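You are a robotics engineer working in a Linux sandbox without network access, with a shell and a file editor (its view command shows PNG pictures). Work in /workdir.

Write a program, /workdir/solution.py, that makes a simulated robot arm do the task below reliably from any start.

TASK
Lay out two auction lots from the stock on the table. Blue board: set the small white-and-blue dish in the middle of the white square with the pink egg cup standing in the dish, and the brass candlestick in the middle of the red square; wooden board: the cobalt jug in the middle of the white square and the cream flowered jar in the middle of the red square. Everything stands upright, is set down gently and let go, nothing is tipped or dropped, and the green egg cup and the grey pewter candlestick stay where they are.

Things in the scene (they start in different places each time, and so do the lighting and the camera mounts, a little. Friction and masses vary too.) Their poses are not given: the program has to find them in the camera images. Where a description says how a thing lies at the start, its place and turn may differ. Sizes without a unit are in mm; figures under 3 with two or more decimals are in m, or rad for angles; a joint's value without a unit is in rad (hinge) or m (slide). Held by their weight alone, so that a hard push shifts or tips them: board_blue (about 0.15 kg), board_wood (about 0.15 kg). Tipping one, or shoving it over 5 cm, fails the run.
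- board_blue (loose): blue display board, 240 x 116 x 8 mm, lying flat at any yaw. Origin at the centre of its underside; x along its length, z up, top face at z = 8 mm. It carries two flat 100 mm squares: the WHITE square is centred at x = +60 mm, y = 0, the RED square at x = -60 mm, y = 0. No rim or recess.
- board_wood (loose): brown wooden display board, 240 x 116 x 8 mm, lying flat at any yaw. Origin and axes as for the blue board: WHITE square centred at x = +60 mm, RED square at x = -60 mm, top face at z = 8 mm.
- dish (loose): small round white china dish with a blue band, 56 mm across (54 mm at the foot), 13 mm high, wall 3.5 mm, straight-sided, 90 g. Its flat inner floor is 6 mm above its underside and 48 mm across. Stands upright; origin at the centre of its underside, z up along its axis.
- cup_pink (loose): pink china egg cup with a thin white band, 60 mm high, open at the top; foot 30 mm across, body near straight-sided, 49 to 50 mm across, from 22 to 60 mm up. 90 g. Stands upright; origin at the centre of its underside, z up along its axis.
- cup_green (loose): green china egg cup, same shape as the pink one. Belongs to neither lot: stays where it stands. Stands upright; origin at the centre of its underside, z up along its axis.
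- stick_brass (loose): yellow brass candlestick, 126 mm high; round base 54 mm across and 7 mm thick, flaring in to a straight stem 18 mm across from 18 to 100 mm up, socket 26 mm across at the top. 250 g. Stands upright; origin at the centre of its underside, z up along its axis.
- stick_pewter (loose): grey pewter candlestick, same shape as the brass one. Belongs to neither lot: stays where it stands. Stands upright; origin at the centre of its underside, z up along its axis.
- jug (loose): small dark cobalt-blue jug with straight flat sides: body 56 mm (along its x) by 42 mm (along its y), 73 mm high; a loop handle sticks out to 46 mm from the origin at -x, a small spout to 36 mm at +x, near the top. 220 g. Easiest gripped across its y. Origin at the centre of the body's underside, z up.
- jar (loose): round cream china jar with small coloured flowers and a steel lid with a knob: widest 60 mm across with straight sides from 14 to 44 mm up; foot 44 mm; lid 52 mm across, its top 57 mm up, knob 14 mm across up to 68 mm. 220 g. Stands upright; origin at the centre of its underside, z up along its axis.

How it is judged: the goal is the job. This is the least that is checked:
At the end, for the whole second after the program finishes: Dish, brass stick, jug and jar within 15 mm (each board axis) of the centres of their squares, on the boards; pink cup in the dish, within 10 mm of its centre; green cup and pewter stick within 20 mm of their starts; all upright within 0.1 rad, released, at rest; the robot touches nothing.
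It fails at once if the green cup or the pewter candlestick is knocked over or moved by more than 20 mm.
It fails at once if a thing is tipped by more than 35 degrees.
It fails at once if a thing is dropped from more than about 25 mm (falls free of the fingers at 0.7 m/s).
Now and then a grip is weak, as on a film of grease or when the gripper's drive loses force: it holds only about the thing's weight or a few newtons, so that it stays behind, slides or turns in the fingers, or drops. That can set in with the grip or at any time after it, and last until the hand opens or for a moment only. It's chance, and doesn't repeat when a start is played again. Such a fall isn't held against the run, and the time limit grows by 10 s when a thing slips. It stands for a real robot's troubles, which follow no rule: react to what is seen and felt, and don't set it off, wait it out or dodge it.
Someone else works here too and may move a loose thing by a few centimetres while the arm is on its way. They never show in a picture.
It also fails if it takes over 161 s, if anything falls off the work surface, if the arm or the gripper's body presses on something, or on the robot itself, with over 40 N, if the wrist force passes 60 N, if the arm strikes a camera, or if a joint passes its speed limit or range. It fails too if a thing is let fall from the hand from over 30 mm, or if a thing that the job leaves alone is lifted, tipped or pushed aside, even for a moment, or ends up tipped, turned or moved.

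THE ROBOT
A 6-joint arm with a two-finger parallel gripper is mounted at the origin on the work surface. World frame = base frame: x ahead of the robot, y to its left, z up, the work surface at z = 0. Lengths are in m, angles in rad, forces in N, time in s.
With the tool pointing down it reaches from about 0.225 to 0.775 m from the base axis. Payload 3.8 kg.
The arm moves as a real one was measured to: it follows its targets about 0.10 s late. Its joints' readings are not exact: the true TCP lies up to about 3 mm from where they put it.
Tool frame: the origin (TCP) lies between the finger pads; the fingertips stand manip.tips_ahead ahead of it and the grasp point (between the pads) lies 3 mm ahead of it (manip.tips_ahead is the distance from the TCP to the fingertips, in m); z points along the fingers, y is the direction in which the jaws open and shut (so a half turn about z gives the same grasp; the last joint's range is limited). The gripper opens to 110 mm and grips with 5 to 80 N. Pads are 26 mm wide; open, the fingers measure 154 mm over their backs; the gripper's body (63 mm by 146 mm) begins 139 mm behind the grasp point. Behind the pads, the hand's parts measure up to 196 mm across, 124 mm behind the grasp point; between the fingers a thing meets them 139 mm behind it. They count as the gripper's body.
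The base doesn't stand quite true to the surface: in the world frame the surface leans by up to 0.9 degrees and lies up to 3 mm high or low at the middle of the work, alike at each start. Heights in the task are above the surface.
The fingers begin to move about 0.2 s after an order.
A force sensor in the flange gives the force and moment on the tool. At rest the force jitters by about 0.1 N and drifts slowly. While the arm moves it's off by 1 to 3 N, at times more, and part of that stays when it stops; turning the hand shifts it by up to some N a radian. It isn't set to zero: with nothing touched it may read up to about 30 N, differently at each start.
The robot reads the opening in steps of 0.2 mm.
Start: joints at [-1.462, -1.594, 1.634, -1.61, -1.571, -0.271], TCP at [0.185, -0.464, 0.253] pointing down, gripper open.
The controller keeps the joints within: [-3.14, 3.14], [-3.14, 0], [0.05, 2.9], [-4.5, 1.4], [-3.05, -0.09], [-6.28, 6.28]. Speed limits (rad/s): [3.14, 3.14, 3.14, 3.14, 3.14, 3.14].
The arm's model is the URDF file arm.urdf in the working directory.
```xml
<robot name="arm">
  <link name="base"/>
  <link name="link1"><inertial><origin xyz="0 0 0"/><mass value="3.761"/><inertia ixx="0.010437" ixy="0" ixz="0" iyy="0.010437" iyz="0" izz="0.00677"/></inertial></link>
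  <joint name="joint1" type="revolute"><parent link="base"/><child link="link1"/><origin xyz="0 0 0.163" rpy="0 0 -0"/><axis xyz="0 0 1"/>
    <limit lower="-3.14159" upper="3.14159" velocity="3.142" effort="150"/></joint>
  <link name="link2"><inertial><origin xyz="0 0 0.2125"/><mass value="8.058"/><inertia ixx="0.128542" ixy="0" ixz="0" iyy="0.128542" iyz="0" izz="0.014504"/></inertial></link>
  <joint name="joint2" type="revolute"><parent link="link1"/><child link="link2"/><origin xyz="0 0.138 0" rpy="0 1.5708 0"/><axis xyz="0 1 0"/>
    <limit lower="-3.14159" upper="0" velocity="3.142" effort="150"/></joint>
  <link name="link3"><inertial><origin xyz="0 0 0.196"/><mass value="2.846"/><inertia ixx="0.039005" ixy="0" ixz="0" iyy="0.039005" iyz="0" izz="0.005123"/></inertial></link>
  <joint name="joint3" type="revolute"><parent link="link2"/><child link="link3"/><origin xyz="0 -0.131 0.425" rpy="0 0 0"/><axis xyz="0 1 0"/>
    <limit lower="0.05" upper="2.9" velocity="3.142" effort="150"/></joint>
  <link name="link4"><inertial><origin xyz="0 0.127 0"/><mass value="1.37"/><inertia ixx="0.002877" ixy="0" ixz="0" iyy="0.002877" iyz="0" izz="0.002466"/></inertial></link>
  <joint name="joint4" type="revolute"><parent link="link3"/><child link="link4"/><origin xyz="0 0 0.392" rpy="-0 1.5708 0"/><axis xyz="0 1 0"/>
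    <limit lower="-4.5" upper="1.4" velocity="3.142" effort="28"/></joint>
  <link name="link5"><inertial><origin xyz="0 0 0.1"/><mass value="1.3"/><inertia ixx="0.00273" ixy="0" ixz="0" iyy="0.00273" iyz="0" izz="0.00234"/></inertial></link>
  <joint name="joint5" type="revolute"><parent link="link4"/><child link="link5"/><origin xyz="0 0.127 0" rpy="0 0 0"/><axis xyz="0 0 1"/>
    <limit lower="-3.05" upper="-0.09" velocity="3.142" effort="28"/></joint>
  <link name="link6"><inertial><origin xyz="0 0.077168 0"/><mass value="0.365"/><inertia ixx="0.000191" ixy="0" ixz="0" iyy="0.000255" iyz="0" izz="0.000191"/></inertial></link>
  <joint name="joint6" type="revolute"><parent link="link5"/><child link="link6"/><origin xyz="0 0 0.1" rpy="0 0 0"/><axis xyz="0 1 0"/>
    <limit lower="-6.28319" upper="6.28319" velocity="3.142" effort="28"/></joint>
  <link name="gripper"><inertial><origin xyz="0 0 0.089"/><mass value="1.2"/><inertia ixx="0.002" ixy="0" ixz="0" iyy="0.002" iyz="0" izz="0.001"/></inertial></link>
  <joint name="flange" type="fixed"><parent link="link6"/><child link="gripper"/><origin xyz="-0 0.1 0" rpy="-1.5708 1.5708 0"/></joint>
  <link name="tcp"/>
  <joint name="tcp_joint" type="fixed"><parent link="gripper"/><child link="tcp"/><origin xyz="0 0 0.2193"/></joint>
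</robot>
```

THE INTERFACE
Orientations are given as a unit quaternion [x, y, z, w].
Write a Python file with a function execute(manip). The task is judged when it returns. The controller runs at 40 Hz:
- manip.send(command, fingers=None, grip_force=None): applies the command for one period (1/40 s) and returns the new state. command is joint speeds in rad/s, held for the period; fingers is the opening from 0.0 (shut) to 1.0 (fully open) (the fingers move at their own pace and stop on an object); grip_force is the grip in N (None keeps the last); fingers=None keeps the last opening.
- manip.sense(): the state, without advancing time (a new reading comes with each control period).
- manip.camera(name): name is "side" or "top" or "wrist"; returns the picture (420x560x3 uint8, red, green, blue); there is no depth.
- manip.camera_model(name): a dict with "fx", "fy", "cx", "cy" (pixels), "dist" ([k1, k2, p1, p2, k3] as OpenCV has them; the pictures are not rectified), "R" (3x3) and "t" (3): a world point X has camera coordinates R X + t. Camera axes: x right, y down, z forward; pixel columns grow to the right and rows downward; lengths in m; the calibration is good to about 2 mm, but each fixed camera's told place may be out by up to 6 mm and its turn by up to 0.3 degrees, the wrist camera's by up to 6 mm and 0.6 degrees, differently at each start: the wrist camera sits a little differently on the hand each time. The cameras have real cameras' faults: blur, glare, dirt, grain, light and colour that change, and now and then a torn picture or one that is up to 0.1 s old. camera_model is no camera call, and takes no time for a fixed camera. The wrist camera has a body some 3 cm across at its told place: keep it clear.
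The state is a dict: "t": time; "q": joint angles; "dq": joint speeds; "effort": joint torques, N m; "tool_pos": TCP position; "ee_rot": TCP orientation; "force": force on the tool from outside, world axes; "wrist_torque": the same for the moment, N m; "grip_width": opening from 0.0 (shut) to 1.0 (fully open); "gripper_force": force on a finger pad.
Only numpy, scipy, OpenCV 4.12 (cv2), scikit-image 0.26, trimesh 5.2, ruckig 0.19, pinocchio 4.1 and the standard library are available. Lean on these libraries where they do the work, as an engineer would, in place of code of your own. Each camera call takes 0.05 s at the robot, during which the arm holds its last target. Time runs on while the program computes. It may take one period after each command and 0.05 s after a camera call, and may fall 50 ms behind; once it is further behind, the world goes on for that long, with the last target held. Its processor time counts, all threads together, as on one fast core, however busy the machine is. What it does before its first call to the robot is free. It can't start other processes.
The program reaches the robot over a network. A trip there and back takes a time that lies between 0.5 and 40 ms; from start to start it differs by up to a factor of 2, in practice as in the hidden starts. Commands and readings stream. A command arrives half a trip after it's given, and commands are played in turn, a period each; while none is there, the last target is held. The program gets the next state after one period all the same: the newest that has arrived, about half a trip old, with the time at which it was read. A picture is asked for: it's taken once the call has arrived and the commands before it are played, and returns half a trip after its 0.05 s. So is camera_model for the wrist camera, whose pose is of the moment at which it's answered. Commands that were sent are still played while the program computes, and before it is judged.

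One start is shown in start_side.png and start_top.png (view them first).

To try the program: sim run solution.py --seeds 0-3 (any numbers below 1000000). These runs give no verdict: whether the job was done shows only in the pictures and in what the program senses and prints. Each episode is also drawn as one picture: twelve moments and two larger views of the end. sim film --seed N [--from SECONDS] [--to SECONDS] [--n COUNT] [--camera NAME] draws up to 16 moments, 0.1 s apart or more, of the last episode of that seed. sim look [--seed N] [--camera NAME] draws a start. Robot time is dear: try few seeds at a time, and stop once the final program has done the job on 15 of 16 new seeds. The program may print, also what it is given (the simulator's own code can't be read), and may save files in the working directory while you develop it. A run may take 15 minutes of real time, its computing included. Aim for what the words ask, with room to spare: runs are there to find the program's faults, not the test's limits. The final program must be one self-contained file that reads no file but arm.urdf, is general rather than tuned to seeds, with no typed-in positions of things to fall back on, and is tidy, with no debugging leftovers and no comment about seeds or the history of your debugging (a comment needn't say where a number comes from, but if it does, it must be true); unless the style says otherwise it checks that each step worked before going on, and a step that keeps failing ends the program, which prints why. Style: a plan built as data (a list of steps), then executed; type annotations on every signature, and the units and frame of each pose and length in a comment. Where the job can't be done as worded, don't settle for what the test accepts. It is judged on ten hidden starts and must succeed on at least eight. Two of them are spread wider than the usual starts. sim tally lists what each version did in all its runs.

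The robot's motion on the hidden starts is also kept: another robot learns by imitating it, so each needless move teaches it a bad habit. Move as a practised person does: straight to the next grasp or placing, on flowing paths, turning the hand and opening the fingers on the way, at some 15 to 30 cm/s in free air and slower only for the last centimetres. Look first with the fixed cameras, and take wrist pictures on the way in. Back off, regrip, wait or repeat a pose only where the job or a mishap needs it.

View /workdir/start_side.png

View /workdir/start_top.png

```bash
cd /workdir; ls -la; sim --help; sim run --help; sim look --help; sim film --help; nproc; python -V
```

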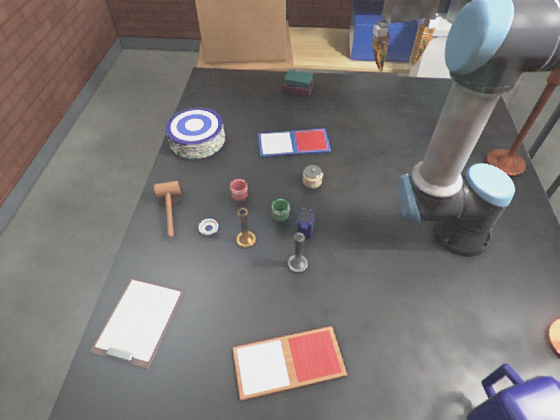

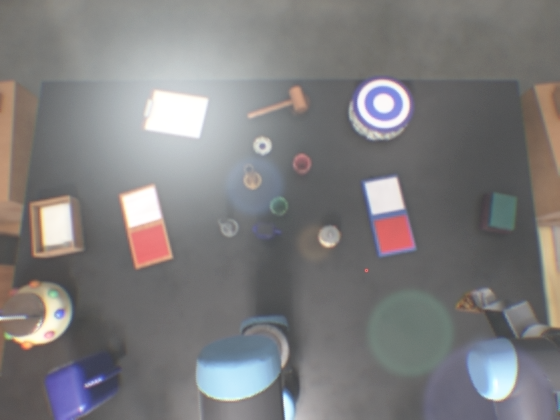

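```text
total 592
drwxr-xr-x  3 agent agent   4096 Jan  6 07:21 .
drwxr-xr-x 23 root  root    4096 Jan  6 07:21 ..
-rw-r--r--  1 agent agent   2853 Jan  1  1970 arm.urdf
drwxr-xr-x  2 agent agent   4096 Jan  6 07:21 pics
-rw-r--r--  1 agent agent 337730 Jan  1  1970 start_side.png
-rw-r--r--  1 agent agent 249066 Jan  1  1970 start_top.png
usage: sim [-h] {run,look,film,tally} ...

positional arguments:
  {run,look,film,tally}

options:
  -h, --help            show this help message and exit
usage: sim run [-h] [--seeds SEEDS] [--film] program

positional arguments:
  program

options:
  -h, --help     show this help message and exit
  --seeds SEEDS
  --film
usage: sim look [-h] [--seed SEED] [--camera CAMERA]

options:
  -h, --help       show this help message and exit
  --seed SEED
  --camera CAMERA
usage: sim film [-h] [--seed SEED] [--from START] [--to STOP] [--n N]
                [--camera CAMERA]

options:
  -h, --help       show this help message and exit
  --seed SEED
  --from START
  --to STOP
  --n N
  --camera CAMERA
4
Python 3.13.15
```

```bash
cd /workdir; ls pics; for s in 1 2; do sim look --seed $s; done; sim look --seed 1 --camera wrist; ls pics; sim tally
```

```text
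picture: /workdir/pics/look_1.png
picture: /workdir/pics/look_2.png
picture: /workdir/pics/look_3.png
look_1.png
look_2.png
look_3.png
no runs yet
```

View /workdir/pics/look_1.png

View /workdir/pics/look_2.png

View /workdir/pics/look_3.png

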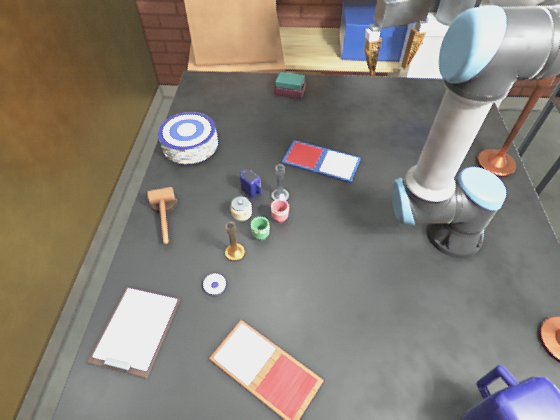

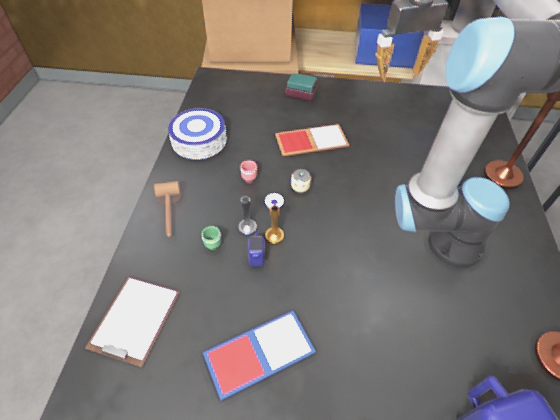

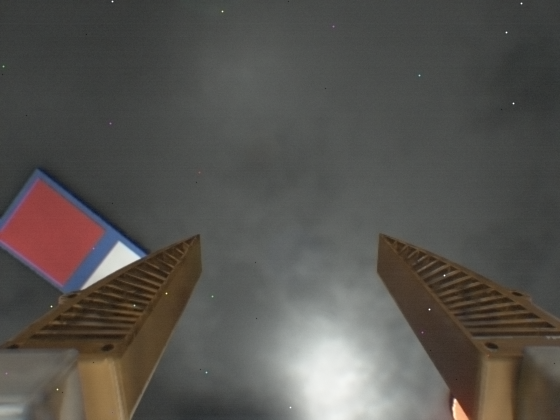

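```bash
cd /workdir; mkdir -p dev data; cat > dev/probe.py <<'E'
import numpy as np, pickle, time, os
def execute(manip):
    s=manip.sense(); print(s, manip.tips_ahead, [a for a in dir(manip) if not a.startswith('_')])
    d={'state':s}
    for n in ('side','top','wrist'):
        d[n]=[manip.camera(n) for _ in range(3)]
        d[n+'_m']=manip.camera_model(n)
        print(n,d[n+'_m'], manip.sense()['t'])
    k=len(os.listdir('/workdir/data'))
    pickle.dump(d,open(f'/workdir/data/p_{time.time_ns()}.pkl','wb'))
E
time sim run dev/probe.py --seeds 0-1; ls data pics
```

```text
seed 0: ran (1.76 s)
  peaks (forces smoothed over 0.04 s; joint_speed as a share of its limit): {'wrist_N': 0.03, 'joint_speed': 0.0}
  printed:
    {'t': 0.0, 'q': array([-1.462308, -1.594296,  1.633812, -1.610304, -1.5708  , -0.271308]), 'dq': array([ 1.14022859e-03, -5.45595106e-04, -2.08146165e-03, -9.29395491e-05,
           -1.48687456e-03, -3.96022198e-04]), 'effort': array([ 1.74722950e-01, -2.34719003e+01, -2.45710791e+01, -2.82448369e+00,
            2.64317105e-02,  3.58503377e-03]), 'tool_pos': array([ 0.18536794, -0.46436409,  0.25309558]), 'ee_rot': array([ 5.60922759e-01,  8.27868141e-01,  1.98485461e-06, -4.09479418e-06]), 'force': array([  3.67185944,   6.81402076, -11.39796454]), 'wrist_torque': array([ 0.24608421, -0.23411008, -0.05918671]), 'gripper_force': 0.0, 'grip_width': 0.9993846153846154} 0.022 ['PlanningError', 'camera', 'camera_model', 'send', 'sense', 'tips_ahead']
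    side {'fx': 398.3, 'fy': 398.3, 'cx': 279.5, 'cy': 209.5, 'dist': array([-0.,  0.,  0.,  0.,  0.]), 'R': array([[-0.99450335, -0.10462159,  0.00417126],
           [-0.08423778,  0.77580906, -0.62531936],
           [ 0.0621858 , -0.62223358, -0.7803578 ]]), 't': array([0.5096983 , 0.08877925, 1.13698024])} 0.15
    top {'fx': 379.5575, 'fy': 379.12, 'cx': 279.01875, 'cy': 208.51999999999998, 'dist': array([-0.05472,  0.0615 ,  0.0004 ,  0.00075, -0.02051]), 'R': array([[ 2.26041189e-02, -9.99729236e-01,  5.52346522e-03],
           [-9.79661387e-01, -2.32515386e-02, -1.99306126e-01],
           [ 1.99380591e-01, -9.05986232e-04, -9.79921711e-01]]), 't': array([-0.04089627,  0.50924687,  1.08950776])} 0.3
    wrist {'fx': 375.22333333333336, 'fy': 377.75500000000005, 'cx': 279.5, 'cy': 209.5, 'dist': array([-0.06538,  0.06   ,  0.     ,  0.     ,  0.     ]), 'R': array([[-9.28621217e-01, -3.71028733e-01, -5.60623065e-04],
           [-3.60277904e-01,  9.01350574e-01,  2.40347611e-01],
           [-8.86705517e-02,  2.23393871e-01, -9.70686722e-01]]), 't': array([0.01135511, 0.45369137, 0.57787821])} 0.4583
seed 1: ran (1.76 s)
  peaks (forces smoothed over 0.04 s; joint_speed as a share of its limit): {'wrist_N': 0.03, 'joint_speed': 0.0}
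  printed:
    {'t': 0.0, 'q': array([-1.462296, -1.594296,  1.6338  , -1.610304, -1.5708  , -0.271296]), 'dq': array([-0.00021057,  0.00040662, -0.00179336,  0.00063874,  0.00227197,
            0.00130837]), 'effort': array([ 1.76686580e-01, -2.34837743e+01, -2.45665974e+01, -2.82313893e+00,
            3.64379340e-02,  8.39539120e-03]), 'tool_pos': array([ 0.18537395, -0.46436586,  0.25310148]), 'ee_rot': array([ 5.60922759e-01,  8.27868141e-01, -2.58874848e-06, -2.11185142e-07]), 'force': array([ 0.94750473, -6.66946948, -2.94379955]), 'wrist_torque': array([-0.06903485, -0.00052373,  0.00109141]), 'gripper_force': 0.0, 'grip_width': 0.9993846153846154} 0.022 ['PlanningError', 'camera', 'camera_model', 'send', 'sense', 'tips_ahead']
    side {'fx': 398.3, 'fy': 398.3, 'cx': 279.5, 'cy': 209.5, 'dist': array([-0.,  0.,  0.,  0.,  0.]), 'R': array([[-0.99811728, -0.06113976,  0.00488208],
           [-0.05063777,  0.77651947, -0.62805519],
           [ 0.03460811, -0.62711996, -0.77815348]]), 't': array([0.49683348, 0.07610583, 1.14501884])} 0.15
    top {'fx': 379.5575, 'fy': 379.12, 'cx': 279.01875, 'cy': 208.51999999999998, 'dist': array([-0.05472,  0.0615 ,  0.0004 ,  0.00075, -0.02051]), 'R': array([[-0.11914286, -0.99287626,  0.00131058],
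           [-0.97139012,  0.11629124, -0.20706905],
           [ 0.20544153, -0.02594388, -0.97832545]]), 't': array([0.02470345, 0.5130196 , 1.06815548])} 0.3083
    wrist {'fx': 375.22333333333336, 'fy': 377.75500000000005, 'cx': 279.5, 'cy': 209.5, 'dist': array([-0.06538,  0.06   ,  0.     ,  0.     ,  0.     ]), 'R': array([[-9.28621217e-01, -3.71028733e-01, -5.60623065e-04],
           [-3.60277904e-01,  9.01350574e-01,  2.40347611e-01],
           [-8.86705517e-02,  2.23393871e-01, -9.70686722e-01]]), 't': array([0.0113581 , 0.45368968, 0.577886  ])} 0.4583
2 run
data:
p_1799220119515336940.pkl
p_1799220120312278595.pkl

pics:
look_1.png
look_2.png
look_3.png

real	0m6.171s
user	0m0.029s
sys	0m0.004s
```

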